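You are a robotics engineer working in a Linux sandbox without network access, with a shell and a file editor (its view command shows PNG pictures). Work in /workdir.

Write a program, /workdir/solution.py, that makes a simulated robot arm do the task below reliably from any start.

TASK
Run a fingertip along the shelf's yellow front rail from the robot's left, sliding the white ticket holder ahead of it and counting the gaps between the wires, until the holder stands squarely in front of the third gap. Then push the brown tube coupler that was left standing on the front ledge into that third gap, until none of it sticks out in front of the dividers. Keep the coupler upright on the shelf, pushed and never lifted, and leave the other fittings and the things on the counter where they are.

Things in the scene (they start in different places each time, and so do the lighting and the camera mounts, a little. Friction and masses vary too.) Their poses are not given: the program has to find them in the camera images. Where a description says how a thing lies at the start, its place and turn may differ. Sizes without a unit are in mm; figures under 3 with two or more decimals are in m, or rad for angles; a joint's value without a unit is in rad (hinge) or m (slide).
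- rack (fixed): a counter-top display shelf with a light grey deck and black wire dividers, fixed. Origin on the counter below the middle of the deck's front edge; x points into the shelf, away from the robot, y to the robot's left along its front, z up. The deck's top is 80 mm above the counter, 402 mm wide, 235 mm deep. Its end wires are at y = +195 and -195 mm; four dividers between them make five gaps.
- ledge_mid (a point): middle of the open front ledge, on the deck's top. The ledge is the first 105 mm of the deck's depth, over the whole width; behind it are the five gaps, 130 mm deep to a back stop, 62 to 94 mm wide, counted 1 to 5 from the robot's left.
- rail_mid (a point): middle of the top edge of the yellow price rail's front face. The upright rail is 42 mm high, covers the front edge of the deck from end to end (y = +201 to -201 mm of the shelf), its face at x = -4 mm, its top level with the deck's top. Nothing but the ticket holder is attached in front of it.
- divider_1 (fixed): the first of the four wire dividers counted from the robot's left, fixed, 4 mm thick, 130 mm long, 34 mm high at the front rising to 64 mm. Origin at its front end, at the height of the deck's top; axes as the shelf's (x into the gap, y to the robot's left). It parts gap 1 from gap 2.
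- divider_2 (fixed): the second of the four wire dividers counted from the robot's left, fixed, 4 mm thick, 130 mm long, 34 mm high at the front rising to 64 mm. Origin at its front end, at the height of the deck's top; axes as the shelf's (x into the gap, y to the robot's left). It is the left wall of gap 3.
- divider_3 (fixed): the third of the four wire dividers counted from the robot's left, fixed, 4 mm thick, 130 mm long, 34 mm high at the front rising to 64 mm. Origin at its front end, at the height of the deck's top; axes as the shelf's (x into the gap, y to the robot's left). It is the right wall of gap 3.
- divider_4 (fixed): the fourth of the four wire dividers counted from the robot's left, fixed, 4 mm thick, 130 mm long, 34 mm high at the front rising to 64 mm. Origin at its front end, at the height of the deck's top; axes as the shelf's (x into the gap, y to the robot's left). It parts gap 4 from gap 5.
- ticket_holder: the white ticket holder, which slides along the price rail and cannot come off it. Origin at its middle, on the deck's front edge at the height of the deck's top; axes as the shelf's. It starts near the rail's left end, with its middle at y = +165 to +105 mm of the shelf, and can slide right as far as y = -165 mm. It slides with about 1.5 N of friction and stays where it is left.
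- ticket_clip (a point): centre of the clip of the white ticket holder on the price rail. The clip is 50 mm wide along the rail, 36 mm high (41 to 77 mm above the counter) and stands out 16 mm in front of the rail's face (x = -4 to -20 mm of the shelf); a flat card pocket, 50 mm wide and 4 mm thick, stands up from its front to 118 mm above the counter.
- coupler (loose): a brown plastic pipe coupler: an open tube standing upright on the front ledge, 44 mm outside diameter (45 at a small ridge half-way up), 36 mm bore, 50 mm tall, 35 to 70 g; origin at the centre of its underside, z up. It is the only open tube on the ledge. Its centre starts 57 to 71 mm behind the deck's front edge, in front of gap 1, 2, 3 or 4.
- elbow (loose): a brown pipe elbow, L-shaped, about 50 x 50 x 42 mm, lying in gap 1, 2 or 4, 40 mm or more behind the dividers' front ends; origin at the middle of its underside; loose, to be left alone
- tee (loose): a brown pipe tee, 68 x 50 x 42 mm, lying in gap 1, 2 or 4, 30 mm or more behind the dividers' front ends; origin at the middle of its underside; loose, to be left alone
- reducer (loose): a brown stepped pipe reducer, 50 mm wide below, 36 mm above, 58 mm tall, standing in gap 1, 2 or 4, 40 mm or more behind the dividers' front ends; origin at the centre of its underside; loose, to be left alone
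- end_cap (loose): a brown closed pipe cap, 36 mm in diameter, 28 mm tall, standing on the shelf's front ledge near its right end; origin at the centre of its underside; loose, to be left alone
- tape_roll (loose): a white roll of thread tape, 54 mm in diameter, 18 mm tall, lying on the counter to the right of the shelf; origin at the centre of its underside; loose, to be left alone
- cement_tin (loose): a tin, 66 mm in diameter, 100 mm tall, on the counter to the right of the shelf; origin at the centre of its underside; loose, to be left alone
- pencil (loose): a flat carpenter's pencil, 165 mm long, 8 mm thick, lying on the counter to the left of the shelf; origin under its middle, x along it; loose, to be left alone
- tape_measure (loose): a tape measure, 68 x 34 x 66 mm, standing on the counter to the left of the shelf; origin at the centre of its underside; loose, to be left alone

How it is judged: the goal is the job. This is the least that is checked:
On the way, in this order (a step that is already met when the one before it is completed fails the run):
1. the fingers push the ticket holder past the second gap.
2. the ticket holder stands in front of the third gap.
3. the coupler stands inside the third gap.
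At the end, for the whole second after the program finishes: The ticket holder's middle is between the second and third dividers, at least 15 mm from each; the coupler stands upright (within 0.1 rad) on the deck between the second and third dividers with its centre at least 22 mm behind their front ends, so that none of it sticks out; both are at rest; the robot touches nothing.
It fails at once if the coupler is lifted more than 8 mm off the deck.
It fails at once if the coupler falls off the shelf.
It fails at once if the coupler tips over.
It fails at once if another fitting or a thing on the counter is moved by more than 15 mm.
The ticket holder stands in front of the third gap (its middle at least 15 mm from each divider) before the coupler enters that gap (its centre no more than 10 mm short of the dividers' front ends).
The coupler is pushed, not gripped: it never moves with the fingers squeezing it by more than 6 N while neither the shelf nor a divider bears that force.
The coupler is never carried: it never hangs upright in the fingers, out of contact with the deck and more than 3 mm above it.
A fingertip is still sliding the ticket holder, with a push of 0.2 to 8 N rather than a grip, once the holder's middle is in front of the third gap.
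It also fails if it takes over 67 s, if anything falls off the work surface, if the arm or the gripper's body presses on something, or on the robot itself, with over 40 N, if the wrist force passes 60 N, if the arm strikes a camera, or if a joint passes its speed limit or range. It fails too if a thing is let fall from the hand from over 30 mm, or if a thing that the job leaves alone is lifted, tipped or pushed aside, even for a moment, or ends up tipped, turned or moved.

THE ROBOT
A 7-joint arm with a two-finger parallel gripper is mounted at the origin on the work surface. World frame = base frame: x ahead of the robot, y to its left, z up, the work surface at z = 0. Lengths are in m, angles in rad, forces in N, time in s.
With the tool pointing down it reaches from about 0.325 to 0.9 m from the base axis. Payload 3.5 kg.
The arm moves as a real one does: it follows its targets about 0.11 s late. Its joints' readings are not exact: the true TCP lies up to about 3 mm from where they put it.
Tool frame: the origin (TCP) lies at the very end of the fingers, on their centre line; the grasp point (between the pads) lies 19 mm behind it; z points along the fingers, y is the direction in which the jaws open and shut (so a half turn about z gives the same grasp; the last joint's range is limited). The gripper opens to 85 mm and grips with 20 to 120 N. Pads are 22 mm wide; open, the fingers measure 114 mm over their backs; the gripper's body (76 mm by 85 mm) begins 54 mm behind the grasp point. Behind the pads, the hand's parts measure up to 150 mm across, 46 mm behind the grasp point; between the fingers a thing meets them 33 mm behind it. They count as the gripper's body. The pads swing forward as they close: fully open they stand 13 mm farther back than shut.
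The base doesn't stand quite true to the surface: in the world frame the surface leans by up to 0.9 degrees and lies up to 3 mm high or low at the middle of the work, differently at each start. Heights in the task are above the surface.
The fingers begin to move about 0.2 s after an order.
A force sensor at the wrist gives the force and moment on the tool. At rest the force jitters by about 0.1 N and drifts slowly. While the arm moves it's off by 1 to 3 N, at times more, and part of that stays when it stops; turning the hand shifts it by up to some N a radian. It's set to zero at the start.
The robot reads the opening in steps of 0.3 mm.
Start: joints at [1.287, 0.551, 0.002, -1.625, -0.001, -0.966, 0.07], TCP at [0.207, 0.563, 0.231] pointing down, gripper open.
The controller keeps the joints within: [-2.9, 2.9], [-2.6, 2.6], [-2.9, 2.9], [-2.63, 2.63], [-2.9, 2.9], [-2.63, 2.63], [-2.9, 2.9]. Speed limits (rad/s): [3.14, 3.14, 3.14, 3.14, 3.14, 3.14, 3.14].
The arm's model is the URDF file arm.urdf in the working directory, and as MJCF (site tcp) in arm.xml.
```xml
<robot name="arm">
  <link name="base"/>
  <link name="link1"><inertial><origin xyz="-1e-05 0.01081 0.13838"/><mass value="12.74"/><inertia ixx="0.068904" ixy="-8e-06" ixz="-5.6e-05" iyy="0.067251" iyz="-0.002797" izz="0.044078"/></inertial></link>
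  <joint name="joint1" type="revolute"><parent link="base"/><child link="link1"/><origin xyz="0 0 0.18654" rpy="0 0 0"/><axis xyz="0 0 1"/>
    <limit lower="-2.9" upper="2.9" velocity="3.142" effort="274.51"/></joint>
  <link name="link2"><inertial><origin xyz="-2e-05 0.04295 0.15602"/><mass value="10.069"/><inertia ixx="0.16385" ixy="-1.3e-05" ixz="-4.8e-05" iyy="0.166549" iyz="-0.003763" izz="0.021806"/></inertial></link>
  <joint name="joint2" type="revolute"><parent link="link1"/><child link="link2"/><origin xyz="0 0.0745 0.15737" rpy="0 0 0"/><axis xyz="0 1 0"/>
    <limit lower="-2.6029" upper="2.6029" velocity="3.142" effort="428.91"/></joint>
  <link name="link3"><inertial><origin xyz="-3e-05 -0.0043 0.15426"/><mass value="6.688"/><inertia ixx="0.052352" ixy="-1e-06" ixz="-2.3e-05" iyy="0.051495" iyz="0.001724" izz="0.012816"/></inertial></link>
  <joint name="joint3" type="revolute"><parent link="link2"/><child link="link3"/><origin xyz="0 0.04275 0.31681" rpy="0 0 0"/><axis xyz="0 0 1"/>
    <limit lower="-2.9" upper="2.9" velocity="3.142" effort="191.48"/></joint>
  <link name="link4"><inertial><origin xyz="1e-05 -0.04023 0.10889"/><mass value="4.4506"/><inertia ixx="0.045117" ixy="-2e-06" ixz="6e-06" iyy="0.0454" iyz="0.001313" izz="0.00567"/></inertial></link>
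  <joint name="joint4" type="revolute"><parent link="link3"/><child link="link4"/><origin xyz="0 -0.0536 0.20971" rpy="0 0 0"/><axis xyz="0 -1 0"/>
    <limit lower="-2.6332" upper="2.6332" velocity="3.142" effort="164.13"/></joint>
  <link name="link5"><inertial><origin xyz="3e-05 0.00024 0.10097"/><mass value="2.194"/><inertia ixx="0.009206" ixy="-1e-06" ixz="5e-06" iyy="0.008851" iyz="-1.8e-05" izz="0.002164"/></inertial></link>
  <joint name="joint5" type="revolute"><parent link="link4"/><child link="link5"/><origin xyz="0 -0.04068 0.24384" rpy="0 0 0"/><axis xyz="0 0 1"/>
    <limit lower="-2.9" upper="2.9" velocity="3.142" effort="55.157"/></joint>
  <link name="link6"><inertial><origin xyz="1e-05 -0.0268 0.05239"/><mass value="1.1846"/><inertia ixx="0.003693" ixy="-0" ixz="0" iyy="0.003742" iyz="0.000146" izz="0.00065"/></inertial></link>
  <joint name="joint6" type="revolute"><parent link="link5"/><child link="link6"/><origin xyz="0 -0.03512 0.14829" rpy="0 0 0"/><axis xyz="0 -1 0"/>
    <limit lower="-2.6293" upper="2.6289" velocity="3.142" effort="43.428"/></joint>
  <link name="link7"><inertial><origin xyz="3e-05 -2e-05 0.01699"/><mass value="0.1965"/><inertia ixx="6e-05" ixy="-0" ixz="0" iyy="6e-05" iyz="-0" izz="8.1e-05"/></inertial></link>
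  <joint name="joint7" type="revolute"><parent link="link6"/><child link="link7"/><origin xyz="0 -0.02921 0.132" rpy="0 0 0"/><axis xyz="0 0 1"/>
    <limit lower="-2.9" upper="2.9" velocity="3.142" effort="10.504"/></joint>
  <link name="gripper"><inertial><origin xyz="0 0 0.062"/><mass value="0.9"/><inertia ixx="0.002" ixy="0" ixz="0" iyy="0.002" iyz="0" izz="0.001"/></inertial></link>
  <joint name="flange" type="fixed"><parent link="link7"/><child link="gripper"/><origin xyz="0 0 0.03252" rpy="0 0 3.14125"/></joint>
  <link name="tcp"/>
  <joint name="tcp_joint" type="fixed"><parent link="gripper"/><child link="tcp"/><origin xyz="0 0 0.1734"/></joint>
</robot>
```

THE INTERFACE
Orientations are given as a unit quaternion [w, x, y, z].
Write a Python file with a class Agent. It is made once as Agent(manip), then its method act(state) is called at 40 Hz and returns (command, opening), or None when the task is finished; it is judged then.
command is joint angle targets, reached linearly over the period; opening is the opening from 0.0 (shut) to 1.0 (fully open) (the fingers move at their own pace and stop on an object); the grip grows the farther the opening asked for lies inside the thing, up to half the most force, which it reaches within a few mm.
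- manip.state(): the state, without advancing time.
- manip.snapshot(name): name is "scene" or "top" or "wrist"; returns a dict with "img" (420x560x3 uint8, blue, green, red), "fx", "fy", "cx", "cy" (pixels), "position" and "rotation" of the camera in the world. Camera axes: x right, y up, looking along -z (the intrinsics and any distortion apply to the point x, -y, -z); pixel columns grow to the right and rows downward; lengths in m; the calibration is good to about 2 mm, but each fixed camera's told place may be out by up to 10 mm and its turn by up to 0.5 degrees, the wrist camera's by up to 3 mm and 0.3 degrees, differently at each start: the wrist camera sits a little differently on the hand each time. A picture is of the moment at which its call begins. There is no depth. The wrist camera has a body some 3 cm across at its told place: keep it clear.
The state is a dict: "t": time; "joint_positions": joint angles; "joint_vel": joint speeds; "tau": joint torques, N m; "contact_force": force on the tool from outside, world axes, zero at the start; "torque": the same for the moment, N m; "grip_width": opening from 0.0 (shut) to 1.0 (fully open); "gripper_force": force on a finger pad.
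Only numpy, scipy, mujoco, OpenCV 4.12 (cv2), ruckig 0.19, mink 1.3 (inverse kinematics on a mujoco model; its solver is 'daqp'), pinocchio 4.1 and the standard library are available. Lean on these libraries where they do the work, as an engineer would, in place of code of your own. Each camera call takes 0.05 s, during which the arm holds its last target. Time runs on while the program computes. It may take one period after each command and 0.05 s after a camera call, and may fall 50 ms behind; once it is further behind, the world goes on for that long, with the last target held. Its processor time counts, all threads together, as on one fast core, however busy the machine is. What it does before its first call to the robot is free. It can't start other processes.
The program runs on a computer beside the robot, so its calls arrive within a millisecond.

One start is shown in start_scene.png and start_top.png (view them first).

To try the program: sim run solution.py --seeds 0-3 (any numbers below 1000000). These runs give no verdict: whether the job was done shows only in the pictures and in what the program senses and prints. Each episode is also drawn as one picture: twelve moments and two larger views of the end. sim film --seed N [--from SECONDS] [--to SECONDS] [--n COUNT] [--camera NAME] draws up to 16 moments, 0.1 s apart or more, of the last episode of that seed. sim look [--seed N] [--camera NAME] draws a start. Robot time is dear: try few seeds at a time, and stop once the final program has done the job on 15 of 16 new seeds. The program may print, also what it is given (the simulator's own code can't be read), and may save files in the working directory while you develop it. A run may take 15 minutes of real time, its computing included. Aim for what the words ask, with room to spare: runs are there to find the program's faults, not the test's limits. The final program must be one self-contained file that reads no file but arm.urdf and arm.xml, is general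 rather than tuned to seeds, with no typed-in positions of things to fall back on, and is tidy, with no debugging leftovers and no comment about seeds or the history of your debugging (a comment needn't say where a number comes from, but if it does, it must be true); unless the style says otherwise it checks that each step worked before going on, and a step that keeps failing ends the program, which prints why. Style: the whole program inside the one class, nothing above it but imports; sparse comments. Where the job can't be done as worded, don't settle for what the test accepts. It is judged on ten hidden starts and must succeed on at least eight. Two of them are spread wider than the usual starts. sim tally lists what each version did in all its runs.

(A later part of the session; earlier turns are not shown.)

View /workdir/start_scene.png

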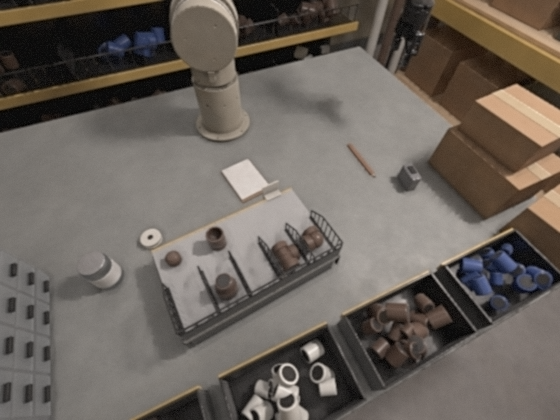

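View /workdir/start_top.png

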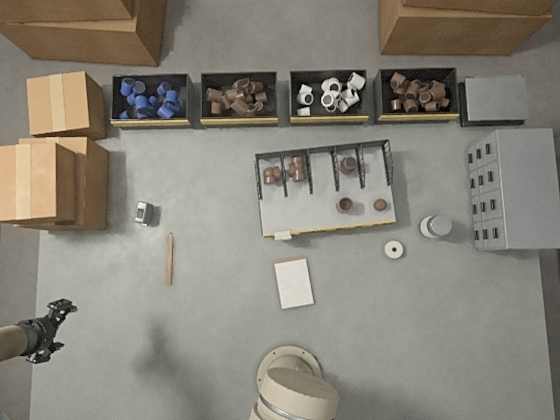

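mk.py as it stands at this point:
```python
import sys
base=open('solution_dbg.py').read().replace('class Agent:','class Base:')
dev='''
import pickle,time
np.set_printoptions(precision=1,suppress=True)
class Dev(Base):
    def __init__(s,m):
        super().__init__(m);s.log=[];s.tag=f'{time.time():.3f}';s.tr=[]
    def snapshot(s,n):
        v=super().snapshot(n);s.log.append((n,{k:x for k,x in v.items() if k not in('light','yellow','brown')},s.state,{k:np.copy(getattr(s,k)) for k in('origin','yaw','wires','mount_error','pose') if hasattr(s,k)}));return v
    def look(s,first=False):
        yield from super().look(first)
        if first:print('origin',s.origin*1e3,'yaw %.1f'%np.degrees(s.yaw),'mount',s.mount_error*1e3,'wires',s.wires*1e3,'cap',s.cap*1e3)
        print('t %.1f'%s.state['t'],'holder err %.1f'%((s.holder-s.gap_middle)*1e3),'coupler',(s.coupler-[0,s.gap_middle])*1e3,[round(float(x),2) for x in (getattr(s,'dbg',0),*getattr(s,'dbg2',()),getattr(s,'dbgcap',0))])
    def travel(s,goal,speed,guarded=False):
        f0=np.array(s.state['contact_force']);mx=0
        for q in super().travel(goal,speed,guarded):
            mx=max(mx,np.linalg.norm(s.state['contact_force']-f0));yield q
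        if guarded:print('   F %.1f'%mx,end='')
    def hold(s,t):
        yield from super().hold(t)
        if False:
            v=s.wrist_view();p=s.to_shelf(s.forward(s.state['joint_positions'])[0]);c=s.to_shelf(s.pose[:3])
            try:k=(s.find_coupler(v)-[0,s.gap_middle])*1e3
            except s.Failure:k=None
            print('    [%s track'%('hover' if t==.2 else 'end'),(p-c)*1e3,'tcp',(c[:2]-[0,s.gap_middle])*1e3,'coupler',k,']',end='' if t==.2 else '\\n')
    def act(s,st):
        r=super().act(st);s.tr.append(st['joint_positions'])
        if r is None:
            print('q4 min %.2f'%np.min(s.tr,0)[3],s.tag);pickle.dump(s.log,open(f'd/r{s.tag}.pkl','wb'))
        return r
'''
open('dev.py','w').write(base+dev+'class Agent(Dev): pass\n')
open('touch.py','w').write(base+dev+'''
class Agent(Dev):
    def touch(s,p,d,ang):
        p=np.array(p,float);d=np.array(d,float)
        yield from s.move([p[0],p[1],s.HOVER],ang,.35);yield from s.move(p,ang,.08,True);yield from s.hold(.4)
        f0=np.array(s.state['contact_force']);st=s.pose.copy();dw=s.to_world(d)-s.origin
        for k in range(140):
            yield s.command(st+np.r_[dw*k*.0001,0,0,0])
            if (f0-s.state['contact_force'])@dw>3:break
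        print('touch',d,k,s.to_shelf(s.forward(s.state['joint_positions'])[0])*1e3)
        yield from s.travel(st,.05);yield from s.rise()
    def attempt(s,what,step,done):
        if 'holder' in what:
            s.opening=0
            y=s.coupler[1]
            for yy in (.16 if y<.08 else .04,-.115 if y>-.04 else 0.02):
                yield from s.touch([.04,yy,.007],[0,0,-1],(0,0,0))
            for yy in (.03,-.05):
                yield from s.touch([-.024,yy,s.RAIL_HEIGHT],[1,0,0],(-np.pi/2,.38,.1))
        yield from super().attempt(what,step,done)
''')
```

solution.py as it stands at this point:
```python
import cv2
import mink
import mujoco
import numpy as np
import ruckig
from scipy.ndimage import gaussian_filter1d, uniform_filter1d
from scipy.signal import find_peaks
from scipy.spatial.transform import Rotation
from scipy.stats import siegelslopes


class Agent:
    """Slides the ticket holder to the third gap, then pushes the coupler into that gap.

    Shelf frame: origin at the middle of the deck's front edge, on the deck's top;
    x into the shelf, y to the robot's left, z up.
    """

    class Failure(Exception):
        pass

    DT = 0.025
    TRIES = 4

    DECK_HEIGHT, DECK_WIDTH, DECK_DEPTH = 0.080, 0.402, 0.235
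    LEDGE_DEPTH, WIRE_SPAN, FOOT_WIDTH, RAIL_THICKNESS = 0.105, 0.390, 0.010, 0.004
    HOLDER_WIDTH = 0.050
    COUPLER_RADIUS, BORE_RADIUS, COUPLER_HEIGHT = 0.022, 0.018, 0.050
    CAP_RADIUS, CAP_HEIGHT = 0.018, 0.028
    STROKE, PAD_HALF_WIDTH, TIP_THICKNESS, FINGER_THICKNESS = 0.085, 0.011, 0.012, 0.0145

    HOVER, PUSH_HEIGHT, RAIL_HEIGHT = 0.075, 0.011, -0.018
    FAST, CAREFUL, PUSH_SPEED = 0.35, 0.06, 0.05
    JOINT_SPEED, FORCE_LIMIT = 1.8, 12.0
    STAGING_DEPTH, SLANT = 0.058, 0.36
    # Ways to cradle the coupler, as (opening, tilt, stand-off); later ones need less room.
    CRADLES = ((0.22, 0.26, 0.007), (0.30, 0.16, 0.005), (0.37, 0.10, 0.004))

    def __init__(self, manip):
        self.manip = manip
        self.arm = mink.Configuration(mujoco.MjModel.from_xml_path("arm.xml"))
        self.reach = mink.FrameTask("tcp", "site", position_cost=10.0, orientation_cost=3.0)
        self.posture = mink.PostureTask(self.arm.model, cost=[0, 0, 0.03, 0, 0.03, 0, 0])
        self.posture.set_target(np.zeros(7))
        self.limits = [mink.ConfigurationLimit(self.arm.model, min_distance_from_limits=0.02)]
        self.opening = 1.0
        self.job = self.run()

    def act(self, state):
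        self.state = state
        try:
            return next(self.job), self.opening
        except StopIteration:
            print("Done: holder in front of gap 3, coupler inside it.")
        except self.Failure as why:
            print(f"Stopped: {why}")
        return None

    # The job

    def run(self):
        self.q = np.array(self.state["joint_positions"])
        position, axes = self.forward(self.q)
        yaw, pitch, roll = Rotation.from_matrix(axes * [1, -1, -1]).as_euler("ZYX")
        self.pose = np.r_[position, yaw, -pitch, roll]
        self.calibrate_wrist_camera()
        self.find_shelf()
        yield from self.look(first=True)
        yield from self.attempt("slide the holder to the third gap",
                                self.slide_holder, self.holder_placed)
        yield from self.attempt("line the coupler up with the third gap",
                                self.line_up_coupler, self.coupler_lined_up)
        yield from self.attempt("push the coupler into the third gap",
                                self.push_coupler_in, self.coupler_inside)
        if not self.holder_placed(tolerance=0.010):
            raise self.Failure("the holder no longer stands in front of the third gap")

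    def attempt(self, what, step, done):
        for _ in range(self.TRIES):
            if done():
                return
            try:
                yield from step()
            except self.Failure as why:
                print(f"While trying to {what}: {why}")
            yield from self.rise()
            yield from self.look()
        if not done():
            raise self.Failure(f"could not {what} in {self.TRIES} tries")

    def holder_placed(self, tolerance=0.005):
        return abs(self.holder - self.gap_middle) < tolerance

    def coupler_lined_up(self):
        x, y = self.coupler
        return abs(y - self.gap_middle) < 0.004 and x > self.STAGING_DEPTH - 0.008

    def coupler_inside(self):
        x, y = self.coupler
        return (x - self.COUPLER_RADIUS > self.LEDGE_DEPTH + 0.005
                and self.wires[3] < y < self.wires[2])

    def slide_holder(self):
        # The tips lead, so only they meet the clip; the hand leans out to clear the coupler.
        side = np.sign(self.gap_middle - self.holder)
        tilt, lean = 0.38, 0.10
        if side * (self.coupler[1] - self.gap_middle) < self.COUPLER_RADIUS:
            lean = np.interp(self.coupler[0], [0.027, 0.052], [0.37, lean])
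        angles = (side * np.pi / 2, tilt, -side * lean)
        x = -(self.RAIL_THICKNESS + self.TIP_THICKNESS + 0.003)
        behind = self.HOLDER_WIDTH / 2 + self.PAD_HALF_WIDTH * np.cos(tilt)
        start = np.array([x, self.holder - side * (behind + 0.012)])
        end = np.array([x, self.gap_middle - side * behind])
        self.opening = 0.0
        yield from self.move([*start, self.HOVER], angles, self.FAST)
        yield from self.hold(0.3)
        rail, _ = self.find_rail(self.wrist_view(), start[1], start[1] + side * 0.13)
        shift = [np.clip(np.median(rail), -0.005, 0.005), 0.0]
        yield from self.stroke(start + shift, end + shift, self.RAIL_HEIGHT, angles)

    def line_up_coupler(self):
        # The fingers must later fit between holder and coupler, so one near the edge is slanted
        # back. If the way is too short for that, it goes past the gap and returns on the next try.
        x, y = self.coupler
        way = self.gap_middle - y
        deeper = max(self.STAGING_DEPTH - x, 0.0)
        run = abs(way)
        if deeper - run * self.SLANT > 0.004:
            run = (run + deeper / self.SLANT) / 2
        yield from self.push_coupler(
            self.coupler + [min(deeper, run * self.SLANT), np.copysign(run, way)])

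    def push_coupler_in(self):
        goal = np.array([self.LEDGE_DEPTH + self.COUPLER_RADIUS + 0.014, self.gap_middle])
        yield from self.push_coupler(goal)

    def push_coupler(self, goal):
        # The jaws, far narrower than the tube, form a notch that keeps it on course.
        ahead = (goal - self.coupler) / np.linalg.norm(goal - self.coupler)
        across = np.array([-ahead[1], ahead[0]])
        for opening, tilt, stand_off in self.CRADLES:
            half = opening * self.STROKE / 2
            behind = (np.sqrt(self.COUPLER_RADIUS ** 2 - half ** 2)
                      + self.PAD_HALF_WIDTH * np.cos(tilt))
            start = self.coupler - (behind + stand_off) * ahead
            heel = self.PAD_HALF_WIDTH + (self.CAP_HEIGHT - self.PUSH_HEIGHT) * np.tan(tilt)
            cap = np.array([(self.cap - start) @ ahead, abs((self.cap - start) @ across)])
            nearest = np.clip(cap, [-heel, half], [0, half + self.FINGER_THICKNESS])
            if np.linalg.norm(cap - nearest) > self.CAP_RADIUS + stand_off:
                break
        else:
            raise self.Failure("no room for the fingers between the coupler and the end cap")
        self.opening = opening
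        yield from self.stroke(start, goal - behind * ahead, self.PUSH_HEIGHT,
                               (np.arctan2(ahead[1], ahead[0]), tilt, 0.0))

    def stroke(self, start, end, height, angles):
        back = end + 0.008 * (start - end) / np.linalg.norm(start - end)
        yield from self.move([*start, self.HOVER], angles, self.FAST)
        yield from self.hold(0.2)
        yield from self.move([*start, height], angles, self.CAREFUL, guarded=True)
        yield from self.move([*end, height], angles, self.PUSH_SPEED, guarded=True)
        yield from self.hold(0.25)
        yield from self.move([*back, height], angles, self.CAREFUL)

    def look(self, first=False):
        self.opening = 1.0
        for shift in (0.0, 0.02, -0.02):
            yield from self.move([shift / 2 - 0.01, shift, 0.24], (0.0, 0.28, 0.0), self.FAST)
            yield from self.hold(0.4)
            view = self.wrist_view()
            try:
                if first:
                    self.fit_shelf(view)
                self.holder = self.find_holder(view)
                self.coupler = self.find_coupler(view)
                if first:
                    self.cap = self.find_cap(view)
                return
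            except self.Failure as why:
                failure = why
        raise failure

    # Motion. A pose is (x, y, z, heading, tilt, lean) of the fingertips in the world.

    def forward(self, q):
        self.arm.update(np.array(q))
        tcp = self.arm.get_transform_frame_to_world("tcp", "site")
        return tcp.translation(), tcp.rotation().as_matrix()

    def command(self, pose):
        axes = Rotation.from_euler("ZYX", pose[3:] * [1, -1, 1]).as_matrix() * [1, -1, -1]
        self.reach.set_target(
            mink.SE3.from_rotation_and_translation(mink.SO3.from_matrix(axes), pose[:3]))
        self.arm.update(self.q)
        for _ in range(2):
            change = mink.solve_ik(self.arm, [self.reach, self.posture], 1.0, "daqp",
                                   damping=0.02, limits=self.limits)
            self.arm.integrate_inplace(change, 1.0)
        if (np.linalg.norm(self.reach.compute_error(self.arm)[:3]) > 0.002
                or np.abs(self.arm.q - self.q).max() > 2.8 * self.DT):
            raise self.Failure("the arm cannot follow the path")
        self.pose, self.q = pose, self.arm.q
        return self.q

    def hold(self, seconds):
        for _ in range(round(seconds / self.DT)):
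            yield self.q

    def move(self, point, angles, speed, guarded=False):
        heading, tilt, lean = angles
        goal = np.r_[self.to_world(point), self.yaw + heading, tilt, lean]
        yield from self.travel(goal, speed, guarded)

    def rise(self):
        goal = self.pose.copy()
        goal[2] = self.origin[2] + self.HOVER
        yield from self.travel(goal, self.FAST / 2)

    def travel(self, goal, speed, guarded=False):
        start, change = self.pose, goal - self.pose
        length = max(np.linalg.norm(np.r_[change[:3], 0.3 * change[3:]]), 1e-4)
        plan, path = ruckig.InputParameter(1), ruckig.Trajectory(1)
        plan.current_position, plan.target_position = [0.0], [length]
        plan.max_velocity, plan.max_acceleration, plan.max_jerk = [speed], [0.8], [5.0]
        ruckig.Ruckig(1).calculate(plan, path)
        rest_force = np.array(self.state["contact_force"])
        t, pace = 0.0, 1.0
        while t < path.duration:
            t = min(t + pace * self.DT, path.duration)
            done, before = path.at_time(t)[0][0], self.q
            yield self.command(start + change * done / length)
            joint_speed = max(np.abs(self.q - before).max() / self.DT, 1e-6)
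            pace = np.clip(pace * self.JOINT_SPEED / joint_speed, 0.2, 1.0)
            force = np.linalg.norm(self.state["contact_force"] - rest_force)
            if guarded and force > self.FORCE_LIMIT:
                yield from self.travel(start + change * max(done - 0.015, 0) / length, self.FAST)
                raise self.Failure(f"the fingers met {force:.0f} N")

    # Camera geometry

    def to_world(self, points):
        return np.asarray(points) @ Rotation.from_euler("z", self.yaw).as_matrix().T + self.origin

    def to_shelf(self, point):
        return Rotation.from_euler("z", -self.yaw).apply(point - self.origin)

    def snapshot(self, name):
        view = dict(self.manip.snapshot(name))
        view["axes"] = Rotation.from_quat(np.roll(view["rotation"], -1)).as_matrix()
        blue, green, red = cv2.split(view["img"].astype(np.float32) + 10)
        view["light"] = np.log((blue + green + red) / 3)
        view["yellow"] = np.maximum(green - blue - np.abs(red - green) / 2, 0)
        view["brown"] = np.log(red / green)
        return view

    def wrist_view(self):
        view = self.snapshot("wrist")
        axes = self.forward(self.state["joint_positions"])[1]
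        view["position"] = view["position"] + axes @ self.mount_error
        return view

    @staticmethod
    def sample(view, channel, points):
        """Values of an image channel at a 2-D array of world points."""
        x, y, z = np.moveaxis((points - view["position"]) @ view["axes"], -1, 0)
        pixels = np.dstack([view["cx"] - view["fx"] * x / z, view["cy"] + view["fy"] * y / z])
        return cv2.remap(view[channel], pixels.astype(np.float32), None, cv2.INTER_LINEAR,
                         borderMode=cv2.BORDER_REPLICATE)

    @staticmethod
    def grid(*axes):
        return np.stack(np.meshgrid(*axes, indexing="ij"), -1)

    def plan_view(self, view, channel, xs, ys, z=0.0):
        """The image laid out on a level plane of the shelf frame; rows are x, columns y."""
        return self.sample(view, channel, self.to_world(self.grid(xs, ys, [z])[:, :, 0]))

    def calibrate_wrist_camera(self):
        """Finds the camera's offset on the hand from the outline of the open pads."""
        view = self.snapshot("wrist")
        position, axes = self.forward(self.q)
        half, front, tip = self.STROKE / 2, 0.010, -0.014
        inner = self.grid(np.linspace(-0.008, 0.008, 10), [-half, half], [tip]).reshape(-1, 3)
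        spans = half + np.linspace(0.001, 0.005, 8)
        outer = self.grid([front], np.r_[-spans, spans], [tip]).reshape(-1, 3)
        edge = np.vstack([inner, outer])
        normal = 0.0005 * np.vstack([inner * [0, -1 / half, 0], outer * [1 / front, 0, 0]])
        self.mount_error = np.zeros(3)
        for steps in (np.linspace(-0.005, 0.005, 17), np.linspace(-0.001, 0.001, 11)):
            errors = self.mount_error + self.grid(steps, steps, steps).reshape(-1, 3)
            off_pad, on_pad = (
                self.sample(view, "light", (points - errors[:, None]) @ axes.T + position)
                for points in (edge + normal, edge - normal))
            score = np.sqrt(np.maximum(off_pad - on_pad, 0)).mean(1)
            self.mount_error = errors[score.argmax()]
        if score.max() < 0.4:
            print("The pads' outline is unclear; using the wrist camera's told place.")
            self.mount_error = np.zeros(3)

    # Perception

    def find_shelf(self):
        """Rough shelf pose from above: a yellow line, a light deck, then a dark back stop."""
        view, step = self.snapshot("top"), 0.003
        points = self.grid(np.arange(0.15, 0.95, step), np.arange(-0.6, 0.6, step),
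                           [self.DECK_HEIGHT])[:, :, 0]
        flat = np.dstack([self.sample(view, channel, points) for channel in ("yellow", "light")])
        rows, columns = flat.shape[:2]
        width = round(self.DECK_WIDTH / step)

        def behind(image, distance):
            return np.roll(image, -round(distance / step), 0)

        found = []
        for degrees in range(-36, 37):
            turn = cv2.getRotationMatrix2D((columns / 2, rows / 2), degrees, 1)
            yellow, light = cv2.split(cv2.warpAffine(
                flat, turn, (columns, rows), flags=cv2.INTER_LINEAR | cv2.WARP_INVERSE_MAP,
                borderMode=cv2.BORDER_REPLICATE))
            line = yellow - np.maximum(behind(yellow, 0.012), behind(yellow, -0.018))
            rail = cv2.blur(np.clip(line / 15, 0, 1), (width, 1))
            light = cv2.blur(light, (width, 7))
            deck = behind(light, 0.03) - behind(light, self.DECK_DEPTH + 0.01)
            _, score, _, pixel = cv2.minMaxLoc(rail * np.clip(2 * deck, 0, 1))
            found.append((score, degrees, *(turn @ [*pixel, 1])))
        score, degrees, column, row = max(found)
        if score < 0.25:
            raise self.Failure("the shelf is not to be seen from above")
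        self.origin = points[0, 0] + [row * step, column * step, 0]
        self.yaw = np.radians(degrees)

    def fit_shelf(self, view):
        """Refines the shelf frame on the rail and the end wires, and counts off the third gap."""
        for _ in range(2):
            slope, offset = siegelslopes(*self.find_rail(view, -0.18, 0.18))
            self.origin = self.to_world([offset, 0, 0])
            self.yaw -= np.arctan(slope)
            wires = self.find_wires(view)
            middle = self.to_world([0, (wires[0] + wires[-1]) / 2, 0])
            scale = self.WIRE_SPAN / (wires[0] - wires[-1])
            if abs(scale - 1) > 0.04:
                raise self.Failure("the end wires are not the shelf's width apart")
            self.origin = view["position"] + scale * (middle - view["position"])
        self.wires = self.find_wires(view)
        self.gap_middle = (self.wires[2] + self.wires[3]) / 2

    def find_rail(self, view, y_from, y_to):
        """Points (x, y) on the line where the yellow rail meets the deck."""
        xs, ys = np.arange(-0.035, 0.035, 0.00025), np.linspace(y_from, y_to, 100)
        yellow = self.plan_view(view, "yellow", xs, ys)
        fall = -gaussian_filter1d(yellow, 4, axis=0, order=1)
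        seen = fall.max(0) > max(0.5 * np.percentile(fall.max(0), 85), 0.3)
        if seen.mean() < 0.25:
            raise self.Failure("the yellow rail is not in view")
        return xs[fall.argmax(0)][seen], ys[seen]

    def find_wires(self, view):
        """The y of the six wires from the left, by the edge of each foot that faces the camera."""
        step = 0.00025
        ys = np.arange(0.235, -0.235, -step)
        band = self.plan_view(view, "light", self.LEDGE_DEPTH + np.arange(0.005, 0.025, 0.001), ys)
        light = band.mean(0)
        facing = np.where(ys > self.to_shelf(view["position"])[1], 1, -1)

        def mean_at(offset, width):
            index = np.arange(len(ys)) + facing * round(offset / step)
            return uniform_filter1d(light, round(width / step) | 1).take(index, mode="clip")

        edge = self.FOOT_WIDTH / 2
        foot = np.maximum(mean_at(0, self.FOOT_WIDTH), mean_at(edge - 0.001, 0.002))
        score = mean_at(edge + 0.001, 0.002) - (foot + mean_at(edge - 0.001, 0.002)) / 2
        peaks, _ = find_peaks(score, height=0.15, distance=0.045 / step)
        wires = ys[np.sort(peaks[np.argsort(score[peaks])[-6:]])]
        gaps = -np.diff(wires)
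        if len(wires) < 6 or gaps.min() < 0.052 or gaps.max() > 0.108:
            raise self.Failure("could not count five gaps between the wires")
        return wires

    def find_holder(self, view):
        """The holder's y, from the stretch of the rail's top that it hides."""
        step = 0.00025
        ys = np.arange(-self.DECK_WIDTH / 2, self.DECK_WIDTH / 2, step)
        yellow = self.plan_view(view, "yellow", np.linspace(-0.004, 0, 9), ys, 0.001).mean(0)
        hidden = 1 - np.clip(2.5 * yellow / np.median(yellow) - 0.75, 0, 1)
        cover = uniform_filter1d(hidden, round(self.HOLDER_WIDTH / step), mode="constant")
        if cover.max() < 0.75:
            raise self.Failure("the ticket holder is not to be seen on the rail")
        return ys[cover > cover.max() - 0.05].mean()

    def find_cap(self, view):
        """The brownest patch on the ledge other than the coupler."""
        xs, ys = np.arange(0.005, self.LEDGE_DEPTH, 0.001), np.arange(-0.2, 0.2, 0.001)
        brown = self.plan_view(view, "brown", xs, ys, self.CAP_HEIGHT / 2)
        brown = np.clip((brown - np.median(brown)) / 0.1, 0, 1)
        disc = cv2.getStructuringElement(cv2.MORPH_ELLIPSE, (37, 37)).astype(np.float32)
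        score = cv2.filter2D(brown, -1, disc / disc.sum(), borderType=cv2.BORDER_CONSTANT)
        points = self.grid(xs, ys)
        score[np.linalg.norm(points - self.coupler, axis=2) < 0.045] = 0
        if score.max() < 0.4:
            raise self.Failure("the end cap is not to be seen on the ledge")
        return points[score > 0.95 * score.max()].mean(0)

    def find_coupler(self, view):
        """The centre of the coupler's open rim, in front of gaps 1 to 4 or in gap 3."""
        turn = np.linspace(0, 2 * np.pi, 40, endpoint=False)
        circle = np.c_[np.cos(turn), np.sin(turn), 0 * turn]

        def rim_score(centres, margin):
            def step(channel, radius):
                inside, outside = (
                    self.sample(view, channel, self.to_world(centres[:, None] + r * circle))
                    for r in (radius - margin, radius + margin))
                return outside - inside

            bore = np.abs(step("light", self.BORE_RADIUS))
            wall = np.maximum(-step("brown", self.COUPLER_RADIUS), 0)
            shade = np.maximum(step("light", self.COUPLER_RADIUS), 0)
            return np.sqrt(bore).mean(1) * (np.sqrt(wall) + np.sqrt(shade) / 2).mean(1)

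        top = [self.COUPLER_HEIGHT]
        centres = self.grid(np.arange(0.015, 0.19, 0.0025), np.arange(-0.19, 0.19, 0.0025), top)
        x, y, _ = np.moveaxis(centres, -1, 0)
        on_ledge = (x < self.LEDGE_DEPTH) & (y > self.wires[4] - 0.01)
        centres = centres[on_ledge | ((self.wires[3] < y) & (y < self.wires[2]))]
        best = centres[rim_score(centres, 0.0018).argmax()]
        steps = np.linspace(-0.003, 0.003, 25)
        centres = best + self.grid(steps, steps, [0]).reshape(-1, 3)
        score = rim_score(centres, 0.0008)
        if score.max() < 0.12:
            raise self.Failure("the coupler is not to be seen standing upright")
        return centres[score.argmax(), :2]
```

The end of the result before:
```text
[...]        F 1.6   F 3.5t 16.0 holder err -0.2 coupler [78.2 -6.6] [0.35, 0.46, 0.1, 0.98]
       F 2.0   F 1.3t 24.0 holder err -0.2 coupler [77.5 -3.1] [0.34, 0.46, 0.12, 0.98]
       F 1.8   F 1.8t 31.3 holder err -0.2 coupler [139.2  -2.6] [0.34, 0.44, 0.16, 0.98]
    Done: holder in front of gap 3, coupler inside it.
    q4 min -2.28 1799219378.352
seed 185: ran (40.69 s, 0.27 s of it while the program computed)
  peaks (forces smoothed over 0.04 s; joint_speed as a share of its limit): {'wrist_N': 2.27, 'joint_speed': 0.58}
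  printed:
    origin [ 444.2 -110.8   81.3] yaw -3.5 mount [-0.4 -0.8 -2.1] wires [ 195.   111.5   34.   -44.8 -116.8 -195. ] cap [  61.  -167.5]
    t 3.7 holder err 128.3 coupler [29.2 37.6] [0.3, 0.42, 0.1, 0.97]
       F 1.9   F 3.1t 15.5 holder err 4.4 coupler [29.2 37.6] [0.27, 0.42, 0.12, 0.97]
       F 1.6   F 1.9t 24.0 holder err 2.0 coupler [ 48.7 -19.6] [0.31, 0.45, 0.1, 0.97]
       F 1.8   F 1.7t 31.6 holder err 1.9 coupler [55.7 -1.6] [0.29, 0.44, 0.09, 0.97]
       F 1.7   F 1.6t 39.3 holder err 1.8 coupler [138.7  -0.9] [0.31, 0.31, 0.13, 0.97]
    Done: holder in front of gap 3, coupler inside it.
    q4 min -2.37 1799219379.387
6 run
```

```bash
cd /workdir; python3 -c "
import pickle,cv2,numpy as np
L=pickle.load(open('d/r1799219379.387.pkl','rb'))
T=[cv2.resize(L[k][1]['img'][140:270,190:360],None,fx=4,fy=4,interpolation=cv2.INTER_CUBIC) for k in (4,5)]
cv2.imwrite('m.png',cv2.convertScaleAbs(np.hstack(T),alpha=1.4))"
```

View /workdir/m.png

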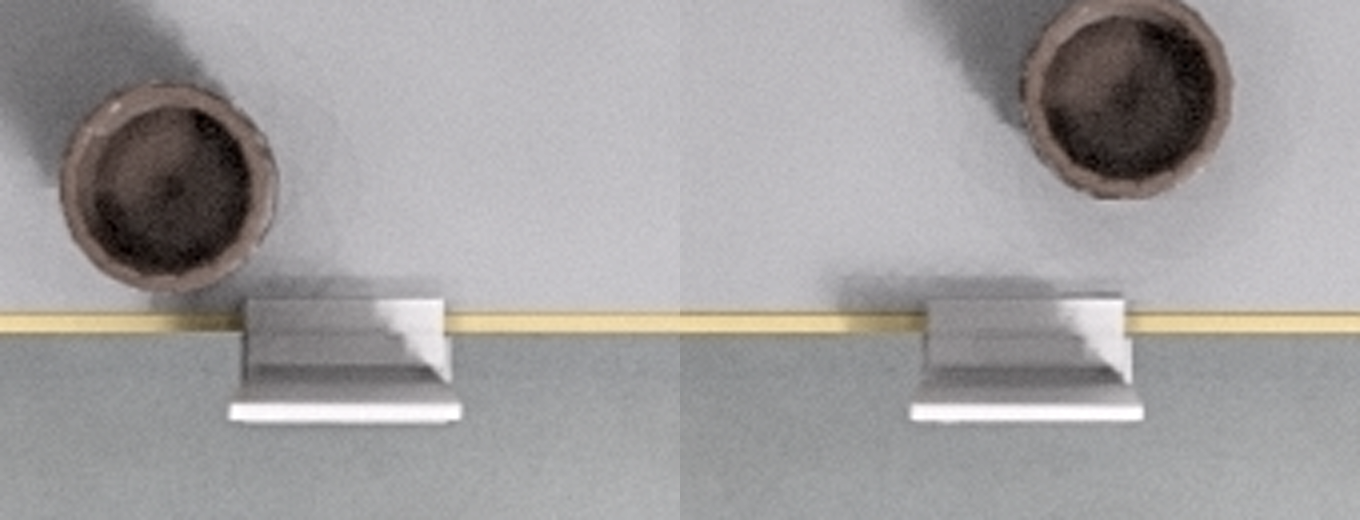

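```bash
cd /workdir; python3 - <<'E'
for f in ('solution.py','solution_dbg.py'):
    s=open(f).read()
    s=s.replace('''        yellow = self.plan_view(view, "yellow", np.linspace(-0.004, 0, 9), ys, 0.001).mean(0)
''','''        yellow, light = (self.plan_view(view, channel, np.linspace(-0.004, 0, 9), ys, 0.001)
                         for channel in ("yellow", "light"))
        yellow = (yellow / np.exp(light)).mean(0)
''')
    s=s.replace('''        yield from self.push_coupler(
            self.coupler + [min(deeper, run * self.SLANT), np.copysign(run, way)])
''','''        # Close to the dividers, the notch runs a little in front of the coupler's centre.
        origin = np.array([x - np.clip(x - self.DEEPEST_LANE, 0.0, 0.005), y])
        yield from self.push_coupler(
            origin, origin + [min(deeper, run * self.SLANT), np.copysign(run, way)])
''')
    s=s.replace('''        yield from self.push_coupler(goal)

    def push_coupler(self, goal):''','''        yield from self.push_coupler(self.coupler, goal)

    def push_coupler(self, origin, goal):''')
    s=s.replace("(goal - self.coupler) / np.linalg.norm(goal - self.coupler)","(goal - origin) / np.linalg.norm(goal - origin)").replace("start = self.coupler - (behind","start = origin - (behind")
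    s=s.replace("STAGING_DEPTH, SLANT = 0.058, 0.36","STAGING_DEPTH, DEEPEST_LANE, SLANT = 0.058, 0.072, 0.36")
    open(f,'w').write(s)
E
cat > t7.py <<'E'
from solution import *
import pickle,sys,glob
class M:
    def snapshot(s,n): return s.d
m=M();A=Agent(m)
for f in sorted(glob.glob('d/r*.pkl')):
    L=pickle.load(open(f,'rb'))
    if len(L[0])<4: continue
    o=[]
    for n,m.d,A.state,at in L[2:]:
        if at['pose'][2]<.3: continue
        A.__dict__.update(L[-1][3]);o.append(round(float(A.find_holder(A.wrist_view())-(A.wires[2]+A.wires[3])/2)*1e3,1))
    print(f,o)
E
python3 t7.py; python3 mk.py; sim run dev.py --seeds 125,139 | grep -v drawn; cat solution.py
```

```text
d/r1799219142.063.pkl [152.3, 0.1, 0.1, 0.3]
d/r1799219142.075.pkl [130.3, -0.9, -0.6, -0.4, -0.7]
d/r1799219142.349.pkl [151.9, -0.1, -0.2, -0.4]
d/r1799219142.409.pkl [143.1, 1.8, 1.6, 1.6, 1.8]
d/r1799219313.568.pkl [152.9, 0.1, 0.0, 0.0]
d/r1799219313.746.pkl [143.3, 0.8, 0.6, 0.6]
d/r1799219314.612.pkl [155.1, 1.8, 1.8, 1.9]
d/r1799219314.906.pkl [120.6, 1.9, 2.0, 1.8]
d/r1799219378.352.pkl [158.8, -0.1, -0.1, -0.1]
d/r1799219379.387.pkl [127.5, 1.5, 1.3, 1.1, 1.1]
seed 125: ran (33.62 s)
  peaks (forces smoothed over 0.04 s; joint_speed as a share of its limit): {'wrist_N': 2.26, 'joint_speed': 0.58}
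  printed:
    origin [452.  -16.8  80.8] yaw -8.9 mount [ 0.4 -1.7  0.7] wires [ 195.   121.2   32.5  -35.  -125.5 -195. ] cap [  43.1 -159.7]
    t 3.2 holder err 151.6 coupler [ 73.2 -77.2] [0.33, 0.41, 0.11, 0.98]
       F 1.6   F 3.9t 15.5 holder err 1.0 coupler [ 73.2 -77. ] [0.33, 0.42, 0.1, 0.98]
       F 1.9   F 1.5t 24.9 holder err 0.9 coupler [70.2 -2.2] [0.29, 0.42, 0.1, 0.98]
       F 1.9   F 2.2t 32.3 holder err 0.9 coupler [138.2  -2.2] [0.31, 0.36, 0.16, 0.98]
    Done: holder in front of gap 3, coupler inside it.
    q4 min -2.26 1799219517.848
seed 139: ran (32.6 s, 0.1 s of it while the program computed)
  peaks (forces smoothed over 0.04 s; joint_speed as a share of its limit): {'wrist_N': 2.45, 'joint_speed': 0.58}
  printed:
    origin [ 430.4 -103.    81. ] yaw -11.5 mount [2.1 0.  1.7] wires [ 195.   110.2   43.5  -31.5 -109.5 -195. ] cap [  64.4 -160.6]
    t 3.6 holder err 158.8 coupler [78.5 -6.7] [0.33, 0.46, 0.1, 0.98]
       F 1.6   F 3.2t 16.1 holder err -0.1 coupler [78.2 -6.7] [0.35, 0.45, 0.1, 0.98]
       F 1.9   F 1.3t 24.0 holder err -0.1 coupler [77.7 -1.7] [0.33, 0.44, 0.11, 0.98]
       F 1.7   F 2.2t 31.2 holder err -0.1 coupler [139.   -2.7] [0.32, 0.45, 0.14, 0.98]
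    Done: holder in front of gap 3, coupler inside it.
    q4 min -2.28 1799219516.836
2 run
import cv2
import mink
import mujoco
import numpy as np
import ruckig
from scipy.ndimage import gaussian_filter1d, uniform_filter1d
from scipy.signal import find_peaks
from scipy.spatial.transform import Rotation
from scipy.stats import siegelslopes


class Agent:
    """Slides the ticket holder to the third gap, then pushes the coupler into that gap.

    Shelf frame: origin at the middle of the deck's front edge, on the deck's top;
    x into the shelf, y to the robot's left, z up.
    """

    class Failure(Exception):
        pass

    DT = 0.025
    TRIES = 4

    DECK_HEIGHT, DECK_WIDTH, DECK_DEPTH = 0.080, 0.402, 0.235
    LEDGE_DEPTH, WIRE_SPAN, FOOT_WIDTH, RAIL_THICKNESS = 0.105, 0.390, 0.010, 0.004
    HOLDER_WIDTH = 0.050
    COUPLER_RADIUS, BORE_RADIUS, COUPLER_HEIGHT = 0.022, 0.018, 0.050
    CAP_RADIUS, CAP_HEIGHT = 0.018, 0.028
    STROKE, PAD_HALF_WIDTH, TIP_THICKNESS, FINGER_THICKNESS = 0.085, 0.011, 0.012, 0.0145

    HOVER, PUSH_HEIGHT, RAIL_HEIGHT = 0.075, 0.011, -0.018
    FAST, CAREFUL, PUSH_SPEED = 0.35, 0.06, 0.05
    JOINT_SPEED, FORCE_LIMIT = 1.8, 12.0
    STAGING_DEPTH, DEEPEST_LANE, SLANT = 0.058, 0.072, 0.36
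    # Ways to cradle the coupler, as (opening, tilt, stand-off); later ones need less room.
    CRADLES = ((0.22, 0.26, 0.007), (0.30, 0.16, 0.005), (0.37, 0.10, 0.004))

    def __init__(self, manip):
        self.manip = manip
        self.arm = mink.Configuration(mujoco.MjModel.from_xml_path("arm.xml"))
        self.reach = mink.FrameTask("tcp", "site", position_cost=10.0, orientation_cost=3.0)
        self.posture = mink.PostureTask(self.arm.model, cost=[0, 0, 0.03, 0, 0.03, 0, 0])
        self.posture.set_target(np.zeros(7))
        self.limits = [mink.ConfigurationLimit(self.arm.model, min_distance_from_limits=0.02)]
        self.opening = 1.0
        self.job = self.run()

    def act(self, state):
        self.state = state
        try:
            return next(self.job), self.opening
        except StopIteration:
            print("Done: holder in front of gap 3, coupler inside it.")
        except self.Failure as why:
            print(f"Stopped: {why}")
        return None

    # The job

    def run(self):
        self.q = np.array(self.state["joint_positions"])
        position, axes = self.forward(self.q)
        yaw, pitch, roll = Rotation.from_matrix(axes * [1, -1, -1]).as_euler("ZYX")
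        self.pose = np.r_[position, yaw, -pitch, roll]
        self.calibrate_wrist_camera()
        self.find_shelf()
        yield from self.look(first=True)
        yield from self.attempt("slide the holder to the third gap",
                                self.slide_holder, self.holder_placed)
        yield from self.attempt("line the coupler up with the third gap",
                                self.line_up_coupler, self.coupler_lined_up)
        yield from self.attempt("push the coupler into the third gap",
                                self.push_coupler_in, self.coupler_inside)
        if not self.holder_placed(tolerance=0.010):
            raise self.Failure("the holder no longer stands in front of the third gap")

    def attempt(self, what, step, done):
        for _ in range(self.TRIES):
            if done():
                return
            try:
                yield from step()
            except self.Failure as why:
                print(f"While trying to {what}: {why}")
            yield from self.rise()
            yield from self.look()
        if not done():
            raise self.Failure(f"could not {what} in {self.TRIES} tries")

    def holder_placed(self, tolerance=0.005):
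        return abs(self.holder - self.gap_middle) < tolerance

    def coupler_lined_up(self):
        x, y = self.coupler
        return abs(y - self.gap_middle) < 0.004 and x > self.STAGING_DEPTH - 0.008

    def coupler_inside(self):
        x, y = self.coupler
        return (x - self.COUPLER_RADIUS > self.LEDGE_DEPTH + 0.005
                and self.wires[3] < y < self.wires[2])

    def slide_holder(self):
        # The tips lead, so only they meet the clip; the hand leans out to clear the coupler.
        side = np.sign(self.gap_middle - self.holder)
        tilt, lean = 0.38, 0.10
        if side * (self.coupler[1] - self.gap_middle) < self.COUPLER_RADIUS:
            lean = np.interp(self.coupler[0], [0.027, 0.052], [0.37, lean])
        angles = (side * np.pi / 2, tilt, -side * lean)
        x = -(self.RAIL_THICKNESS + self.TIP_THICKNESS + 0.003)
        behind = self.HOLDER_WIDTH / 2 + self.PAD_HALF_WIDTH * np.cos(tilt)
        start = np.array([x, self.holder - side * (behind + 0.012)])
        end = np.array([x, self.gap_middle - side * behind])
        self.opening = 0.0
        yield from self.move([*start, self.HOVER], angles, self.FAST)
        yield from self.hold(0.3)
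        rail, _ = self.find_rail(self.wrist_view(), start[1], start[1] + side * 0.13)
        shift = [np.clip(np.median(rail), -0.005, 0.005), 0.0]
        yield from self.stroke(start + shift, end + shift, self.RAIL_HEIGHT, angles)

    def line_up_coupler(self):
        # The fingers must later fit between holder and coupler, so one near the edge is slanted
        # back. If the way is too short for that, it goes past the gap and returns on the next try.
        x, y = self.coupler
        way = self.gap_middle - y
        deeper = max(self.STAGING_DEPTH - x, 0.0)
        run = abs(way)
        if deeper - run * self.SLANT > 0.004:
            run = (run + deeper / self.SLANT) / 2
        # Close to the dividers, the notch runs a little in front of the coupler's centre.
        origin = np.array([x - np.clip(x - self.DEEPEST_LANE, 0.0, 0.005), y])
        yield from self.push_coupler(
            origin, origin + [min(deeper, run * self.SLANT), np.copysign(run, way)])

    def push_coupler_in(self):
        goal = np.array([self.LEDGE_DEPTH + self.COUPLER_RADIUS + 0.014, self.gap_middle])
        yield from self.push_coupler(self.coupler, goal)

    def push_coupler(self, origin, goal):
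        # The jaws, far narrower than the tube, form a notch that keeps it on course.
        ahead = (goal - origin) / np.linalg.norm(goal - origin)
        across = np.array([-ahead[1], ahead[0]])
        for opening, tilt, stand_off in self.CRADLES:
            half = opening * self.STROKE / 2
            behind = (np.sqrt(self.COUPLER_RADIUS ** 2 - half ** 2)
                      + self.PAD_HALF_WIDTH * np.cos(tilt))
            start = origin - (behind + stand_off) * ahead
            heel = self.PAD_HALF_WIDTH + (self.CAP_HEIGHT - self.PUSH_HEIGHT) * np.tan(tilt)
            cap = np.array([(self.cap - start) @ ahead, abs((self.cap - start) @ across)])
            nearest = np.clip(cap, [-heel, half], [0, half + self.FINGER_THICKNESS])
            if np.linalg.norm(cap - nearest) > self.CAP_RADIUS + stand_off:
                break
        else:
            raise self.Failure("no room for the fingers between the coupler and the end cap")
        self.opening = opening
        yield from self.stroke(start, goal - behind * ahead, self.PUSH_HEIGHT,
                               (np.arctan2(ahead[1], ahead[0]), tilt, 0.0))

    def stroke(self, start, end, height, angles):
        back = end + 0.008 * (start - end) / np.linalg.norm(start - end)
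        yield from self.move([*start, self.HOVER], angles, self.FAST)
        yield from self.hold(0.2)
        yield from self.move([*start, height], angles, self.CAREFUL, guarded=True)
        yield from self.move([*end, height], angles, self.PUSH_SPEED, guarded=True)
        yield from self.hold(0.25)
        yield from self.move([*back, height], angles, self.CAREFUL)

    def look(self, first=False):
        self.opening = 1.0
        for shift in (0.0, 0.02, -0.02):
            yield from self.move([shift / 2 - 0.01, shift, 0.24], (0.0, 0.28, 0.0), self.FAST)
            yield from self.hold(0.4)
            view = self.wrist_view()
            try:
                if first:
                    self.fit_shelf(view)
                self.holder = self.find_holder(view)
                self.coupler = self.find_coupler(view)
                if first:
                    self.cap = self.find_cap(view)
                return
            except self.Failure as why:
                failure = why
        raise failure

    # Motion. A pose is (x, y, z, heading, tilt, lean) of the fingertips in the world.

    def forward(self, q):
        self.arm.update(np.array(q))
        tcp = self.arm.get_transform_frame_to_world("tcp", "site")
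        return tcp.translation(), tcp.rotation().as_matrix()

    def command(self, pose):
        axes = Rotation.from_euler("ZYX", pose[3:] * [1, -1, 1]).as_matrix() * [1, -1, -1]
        self.reach.set_target(
            mink.SE3.from_rotation_and_translation(mink.SO3.from_matrix(axes), pose[:3]))
        self.arm.update(self.q)
        for _ in range(2):
            change = mink.solve_ik(self.arm, [self.reach, self.posture], 1.0, "daqp",
                                   damping=0.02, limits=self.limits)
            self.arm.integrate_inplace(change, 1.0)
        if (np.linalg.norm(self.reach.compute_error(self.arm)[:3]) > 0.002
                or np.abs(self.arm.q - self.q).max() > 2.8 * self.DT):
            raise self.Failure("the arm cannot follow the path")
        self.pose, self.q = pose, self.arm.q
        return self.q

    def hold(self, seconds):
        for _ in range(round(seconds / self.DT)):
            yield self.q

    def move(self, point, angles, speed, guarded=False):
        heading, tilt, lean = angles
        goal = np.r_[self.to_world(point), self.yaw + heading, tilt, lean]
        yield from self.travel(goal, speed, guarded)

    def rise(self):
        goal = self.pose.copy()
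        goal[2] = self.origin[2] + self.HOVER
        yield from self.travel(goal, self.FAST / 2)

    def travel(self, goal, speed, guarded=False):
        start, change = self.pose, goal - self.pose
        length = max(np.linalg.norm(np.r_[change[:3], 0.3 * change[3:]]), 1e-4)
        plan, path = ruckig.InputParameter(1), ruckig.Trajectory(1)
        plan.current_position, plan.target_position = [0.0], [length]
        plan.max_velocity, plan.max_acceleration, plan.max_jerk = [speed], [0.8], [5.0]
        ruckig.Ruckig(1).calculate(plan, path)
        rest_force = np.array(self.state["contact_force"])
        t, pace = 0.0, 1.0
        while t < path.duration:
            t = min(t + pace * self.DT, path.duration)
            done, before = path.at_time(t)[0][0], self.q
            yield self.command(start + change * done / length)
            joint_speed = max(np.abs(self.q - before).max() / self.DT, 1e-6)
            pace = np.clip(pace * self.JOINT_SPEED / joint_speed, 0.2, 1.0)
            force = np.linalg.norm(self.state["contact_force"] - rest_force)
            if guarded and force > self.FORCE_LIMIT:
                yield from self.travel(start + change * max(done - 0.015, 0) / length, self.FAST)
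                raise self.Failure(f"the fingers met {force:.0f} N")

    # Camera geometry

    def to_world(self, points):
        return np.asarray(points) @ Rotation.from_euler("z", self.yaw).as_matrix().T + self.origin

    def to_shelf(self, point):
        return Rotation.from_euler("z", -self.yaw).apply(point - self.origin)

    def snapshot(self, name):
        view = dict(self.manip.snapshot(name))
        view["axes"] = Rotation.from_quat(np.roll(view["rotation"], -1)).as_matrix()
        blue, green, red = cv2.split(view["img"].astype(np.float32) + 10)
        view["light"] = np.log((blue + green + red) / 3)
        view["yellow"] = np.maximum(green - blue - np.abs(red - green) / 2, 0)
        view["brown"] = np.log(red / green)
        return view

    def wrist_view(self):
        view = self.snapshot("wrist")
        axes = self.forward(self.state["joint_positions"])[1]
        view["position"] = view["position"] + axes @ self.mount_error
        return view

    @staticmethod
    def sample(view, channel, points):
        """Values of an image channel at a 2-D array of world points."""
        x, y, z = np.moveaxis((points - view["position"]) @ view["axes"], -1, 0)
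        pixels = np.dstack([view["cx"] - view["fx"] * x / z, view["cy"] + view["fy"] * y / z])
        return cv2.remap(view[channel], pixels.astype(np.float32), None, cv2.INTER_LINEAR,
                         borderMode=cv2.BORDER_REPLICATE)

    @staticmethod
    def grid(*axes):
        return np.stack(np.meshgrid(*axes, indexing="ij"), -1)

    def plan_view(self, view, channel, xs, ys, z=0.0):
        """The image laid out on a level plane of the shelf frame; rows are x, columns y."""
        return self.sample(view, channel, self.to_world(self.grid(xs, ys, [z])[:, :, 0]))

    def calibrate_wrist_camera(self):
        """Finds the camera's offset on the hand from the outline of the open pads."""
        view = self.snapshot("wrist")
        position, axes = self.forward(self.q)
        half, front, tip = self.STROKE / 2, 0.010, -0.014
        inner = self.grid(np.linspace(-0.008, 0.008, 10), [-half, half], [tip]).reshape(-1, 3)
        spans = half + np.linspace(0.001, 0.005, 8)
        outer = self.grid([front], np.r_[-spans, spans], [tip]).reshape(-1, 3)
        edge = np.vstack([inner, outer])
        normal = 0.0005 * np.vstack([inner * [0, -1 / half, 0], outer * [1 / front, 0, 0]])
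        self.mount_error = np.zeros(3)
        for steps in (np.linspace(-0.005, 0.005, 17), np.linspace(-0.001, 0.001, 11)):
            errors = self.mount_error + self.grid(steps, steps, steps).reshape(-1, 3)
            off_pad, on_pad = (
                self.sample(view, "light", (points - errors[:, None]) @ axes.T + position)
                for points in (edge + normal, edge - normal))
            score = np.sqrt(np.maximum(off_pad - on_pad, 0)).mean(1)
            self.mount_error = errors[score.argmax()]
        if score.max() < 0.4:
            print("The pads' outline is unclear; using the wrist camera's told place.")
            self.mount_error = np.zeros(3)

    # Perception

    def find_shelf(self):
        """Rough shelf pose from above: a yellow line, a light deck, then a dark back stop."""
        view, step = self.snapshot("top"), 0.003
        points = self.grid(np.arange(0.15, 0.95, step), np.arange(-0.6, 0.6, step),
                           [self.DECK_HEIGHT])[:, :, 0]
        flat = np.dstack([self.sample(view, channel, points) for channel in ("yellow", "light")])
        rows, columns = flat.shape[:2]
        width = round(self.DECK_WIDTH / step)

        def behind(image, distance):
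            return np.roll(image, -round(distance / step), 0)

        found = []
        for degrees in range(-36, 37):
            turn = cv2.getRotationMatrix2D((columns / 2, rows / 2), degrees, 1)
            yellow, light = cv2.split(cv2.warpAffine(
                flat, turn, (columns, rows), flags=cv2.INTER_LINEAR | cv2.WARP_INVERSE_MAP,
                borderMode=cv2.BORDER_REPLICATE))
            line = yellow - np.maximum(behind(yellow, 0.012), behind(yellow, -0.018))
            rail = cv2.blur(np.clip(line / 15, 0, 1), (width, 1))
            light = cv2.blur(light, (width, 7))
            deck = behind(light, 0.03) - behind(light, self.DECK_DEPTH + 0.01)
            _, score, _, pixel = cv2.minMaxLoc(rail * np.clip(2 * deck, 0, 1))
            found.append((score, degrees, *(turn @ [*pixel, 1])))
        score, degrees, column, row = max(found)
        if score < 0.25:
            raise self.Failure("the shelf is not to be seen from above")
        self.origin = points[0, 0] + [row * step, column * step, 0]
        self.yaw = np.radians(degrees)

    def fit_shelf(self, view):
        """Refines the shelf frame on the rail and the end wires, and counts off the third gap."""
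        for _ in range(2):
            slope, offset = siegelslopes(*self.find_rail(view, -0.18, 0.18))
            self.origin = self.to_world([offset, 0, 0])
            self.yaw -= np.arctan(slope)
            wires = self.find_wires(view)
            middle = self.to_world([0, (wires[0] + wires[-1]) / 2, 0])
            scale = self.WIRE_SPAN / (wires[0] - wires[-1])
            if abs(scale - 1) > 0.04:
                raise self.Failure("the end wires are not the shelf's width apart")
            self.origin = view["position"] + scale * (middle - view["position"])
        self.wires = self.find_wires(view)
        self.gap_middle = (self.wires[2] + self.wires[3]) / 2

    def find_rail(self, view, y_from, y_to):
        """Points (x, y) on the line where the yellow rail meets the deck."""
        xs, ys = np.arange(-0.035, 0.035, 0.00025), np.linspace(y_from, y_to, 100)
        yellow = self.plan_view(view, "yellow", xs, ys)
        fall = -gaussian_filter1d(yellow, 4, axis=0, order=1)
        seen = fall.max(0) > max(0.5 * np.percentile(fall.max(0), 85), 0.3)
        if seen.mean() < 0.25:
            raise self.Failure("the yellow rail is not in view")
        return xs[fall.argmax(0)][seen], ys[seen]

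    def find_wires(self, view):
        """The y of the six wires from the left, by the edge of each foot that faces the camera."""
        step = 0.00025
        ys = np.arange(0.235, -0.235, -step)
        band = self.plan_view(view, "light", self.LEDGE_DEPTH + np.arange(0.005, 0.025, 0.001), ys)
        light = band.mean(0)
        facing = np.where(ys > self.to_shelf(view["position"])[1], 1, -1)

        def mean_at(offset, width):
            index = np.arange(len(ys)) + facing * round(offset / step)
            return uniform_filter1d(light, round(width / step) | 1).take(index, mode="clip")

        edge = self.FOOT_WIDTH / 2
        foot = np.maximum(mean_at(0, self.FOOT_WIDTH), mean_at(edge - 0.001, 0.002))
        score = mean_at(edge + 0.001, 0.002) - (foot + mean_at(edge - 0.001, 0.002)) / 2
        peaks, _ = find_peaks(score, height=0.15, distance=0.045 / step)
        wires = ys[np.sort(peaks[np.argsort(score[peaks])[-6:]])]
        gaps = -np.diff(wires)
        if len(wires) < 6 or gaps.min() < 0.052 or gaps.max() > 0.108:
            raise self.Failure("could not count five gaps between the wires")
        return wires

    def find_holder(self, view):
        """The holder's y, from the stretch of the rail's top that it hides."""
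        step = 0.00025
        ys = np.arange(-self.DECK_WIDTH / 2, self.DECK_WIDTH / 2, step)
        yellow, light = (self.plan_view(view, channel, np.linspace(-0.004, 0, 9), ys, 0.001)
                         for channel in ("yellow", "light"))
        yellow = (yellow / np.exp(light)).mean(0)
        hidden = 1 - np.clip(2.5 * yellow / np.median(yellow) - 0.75, 0, 1)
        cover = uniform_filter1d(hidden, round(self.HOLDER_WIDTH / step), mode="constant")
        if cover.max() < 0.75:
            raise self.Failure("the ticket holder is not to be seen on the rail")
        return ys[cover > cover.max() - 0.05].mean()

    def find_cap(self, view):
        """The brownest patch on the ledge other than the coupler."""
        xs, ys = np.arange(0.005, self.LEDGE_DEPTH, 0.001), np.arange(-0.2, 0.2, 0.001)
        brown = self.plan_view(view, "brown", xs, ys, self.CAP_HEIGHT / 2)
        brown = np.clip((brown - np.median(brown)) / 0.1, 0, 1)
        disc = cv2.getStructuringElement(cv2.MORPH_ELLIPSE, (37, 37)).astype(np.float32)
        score = cv2.filter2D(brown, -1, disc / disc.sum(), borderType=cv2.BORDER_CONSTANT)
        points = self.grid(xs, ys)
        score[np.linalg.norm(points - self.coupler, axis=2) < 0.045] = 0
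        if score.max() < 0.4:
            raise self.Failure("the end cap is not to be seen on the ledge")
        return points[score > 0.95 * score.max()].mean(0)

    def find_coupler(self, view):
        """The centre of the coupler's open rim, in front of gaps 1 to 4 or in gap 3."""
        turn = np.linspace(0, 2 * np.pi, 40, endpoint=False)
        circle = np.c_[np.cos(turn), np.sin(turn), 0 * turn]

        def rim_score(centres, margin):
            def step(channel, radius):
                inside, outside = (
                    self.sample(view, channel, self.to_world(centres[:, None] + r * circle))
                    for r in (radius - margin, radius + margin))
                return outside - inside

            bore = np.abs(step("light", self.BORE_RADIUS))
            wall = np.maximum(-step("brown", self.COUPLER_RADIUS), 0)
            shade = np.maximum(step("light", self.COUPLER_RADIUS), 0)
            return np.sqrt(bore).mean(1) * (np.sqrt(wall) + np.sqrt(shade) / 2).mean(1)

        top = [self.COUPLER_HEIGHT]
        centres = self.grid(np.arange(0.015, 0.19, 0.0025), np.arange(-0.19, 0.19, 0.0025), top)
        x, y, _ = np.moveaxis(centres, -1, 0)
        on_ledge = (x < self.LEDGE_DEPTH) & (y > self.wires[4] - 0.01)
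        centres = centres[on_ledge | ((self.wires[3] < y) & (y < self.wires[2]))]
        best = centres[rim_score(centres, 0.0018).argmax()]
        steps = np.linspace(-0.003, 0.003, 25)
        centres = best + self.grid(steps, steps, [0]).reshape(-1, 3)
        score = rim_score(centres, 0.0008)
        if score.max() < 0.12:
            raise self.Failure("the coupler is not to be seen standing upright")
        return centres[score.argmax(), :2]
```

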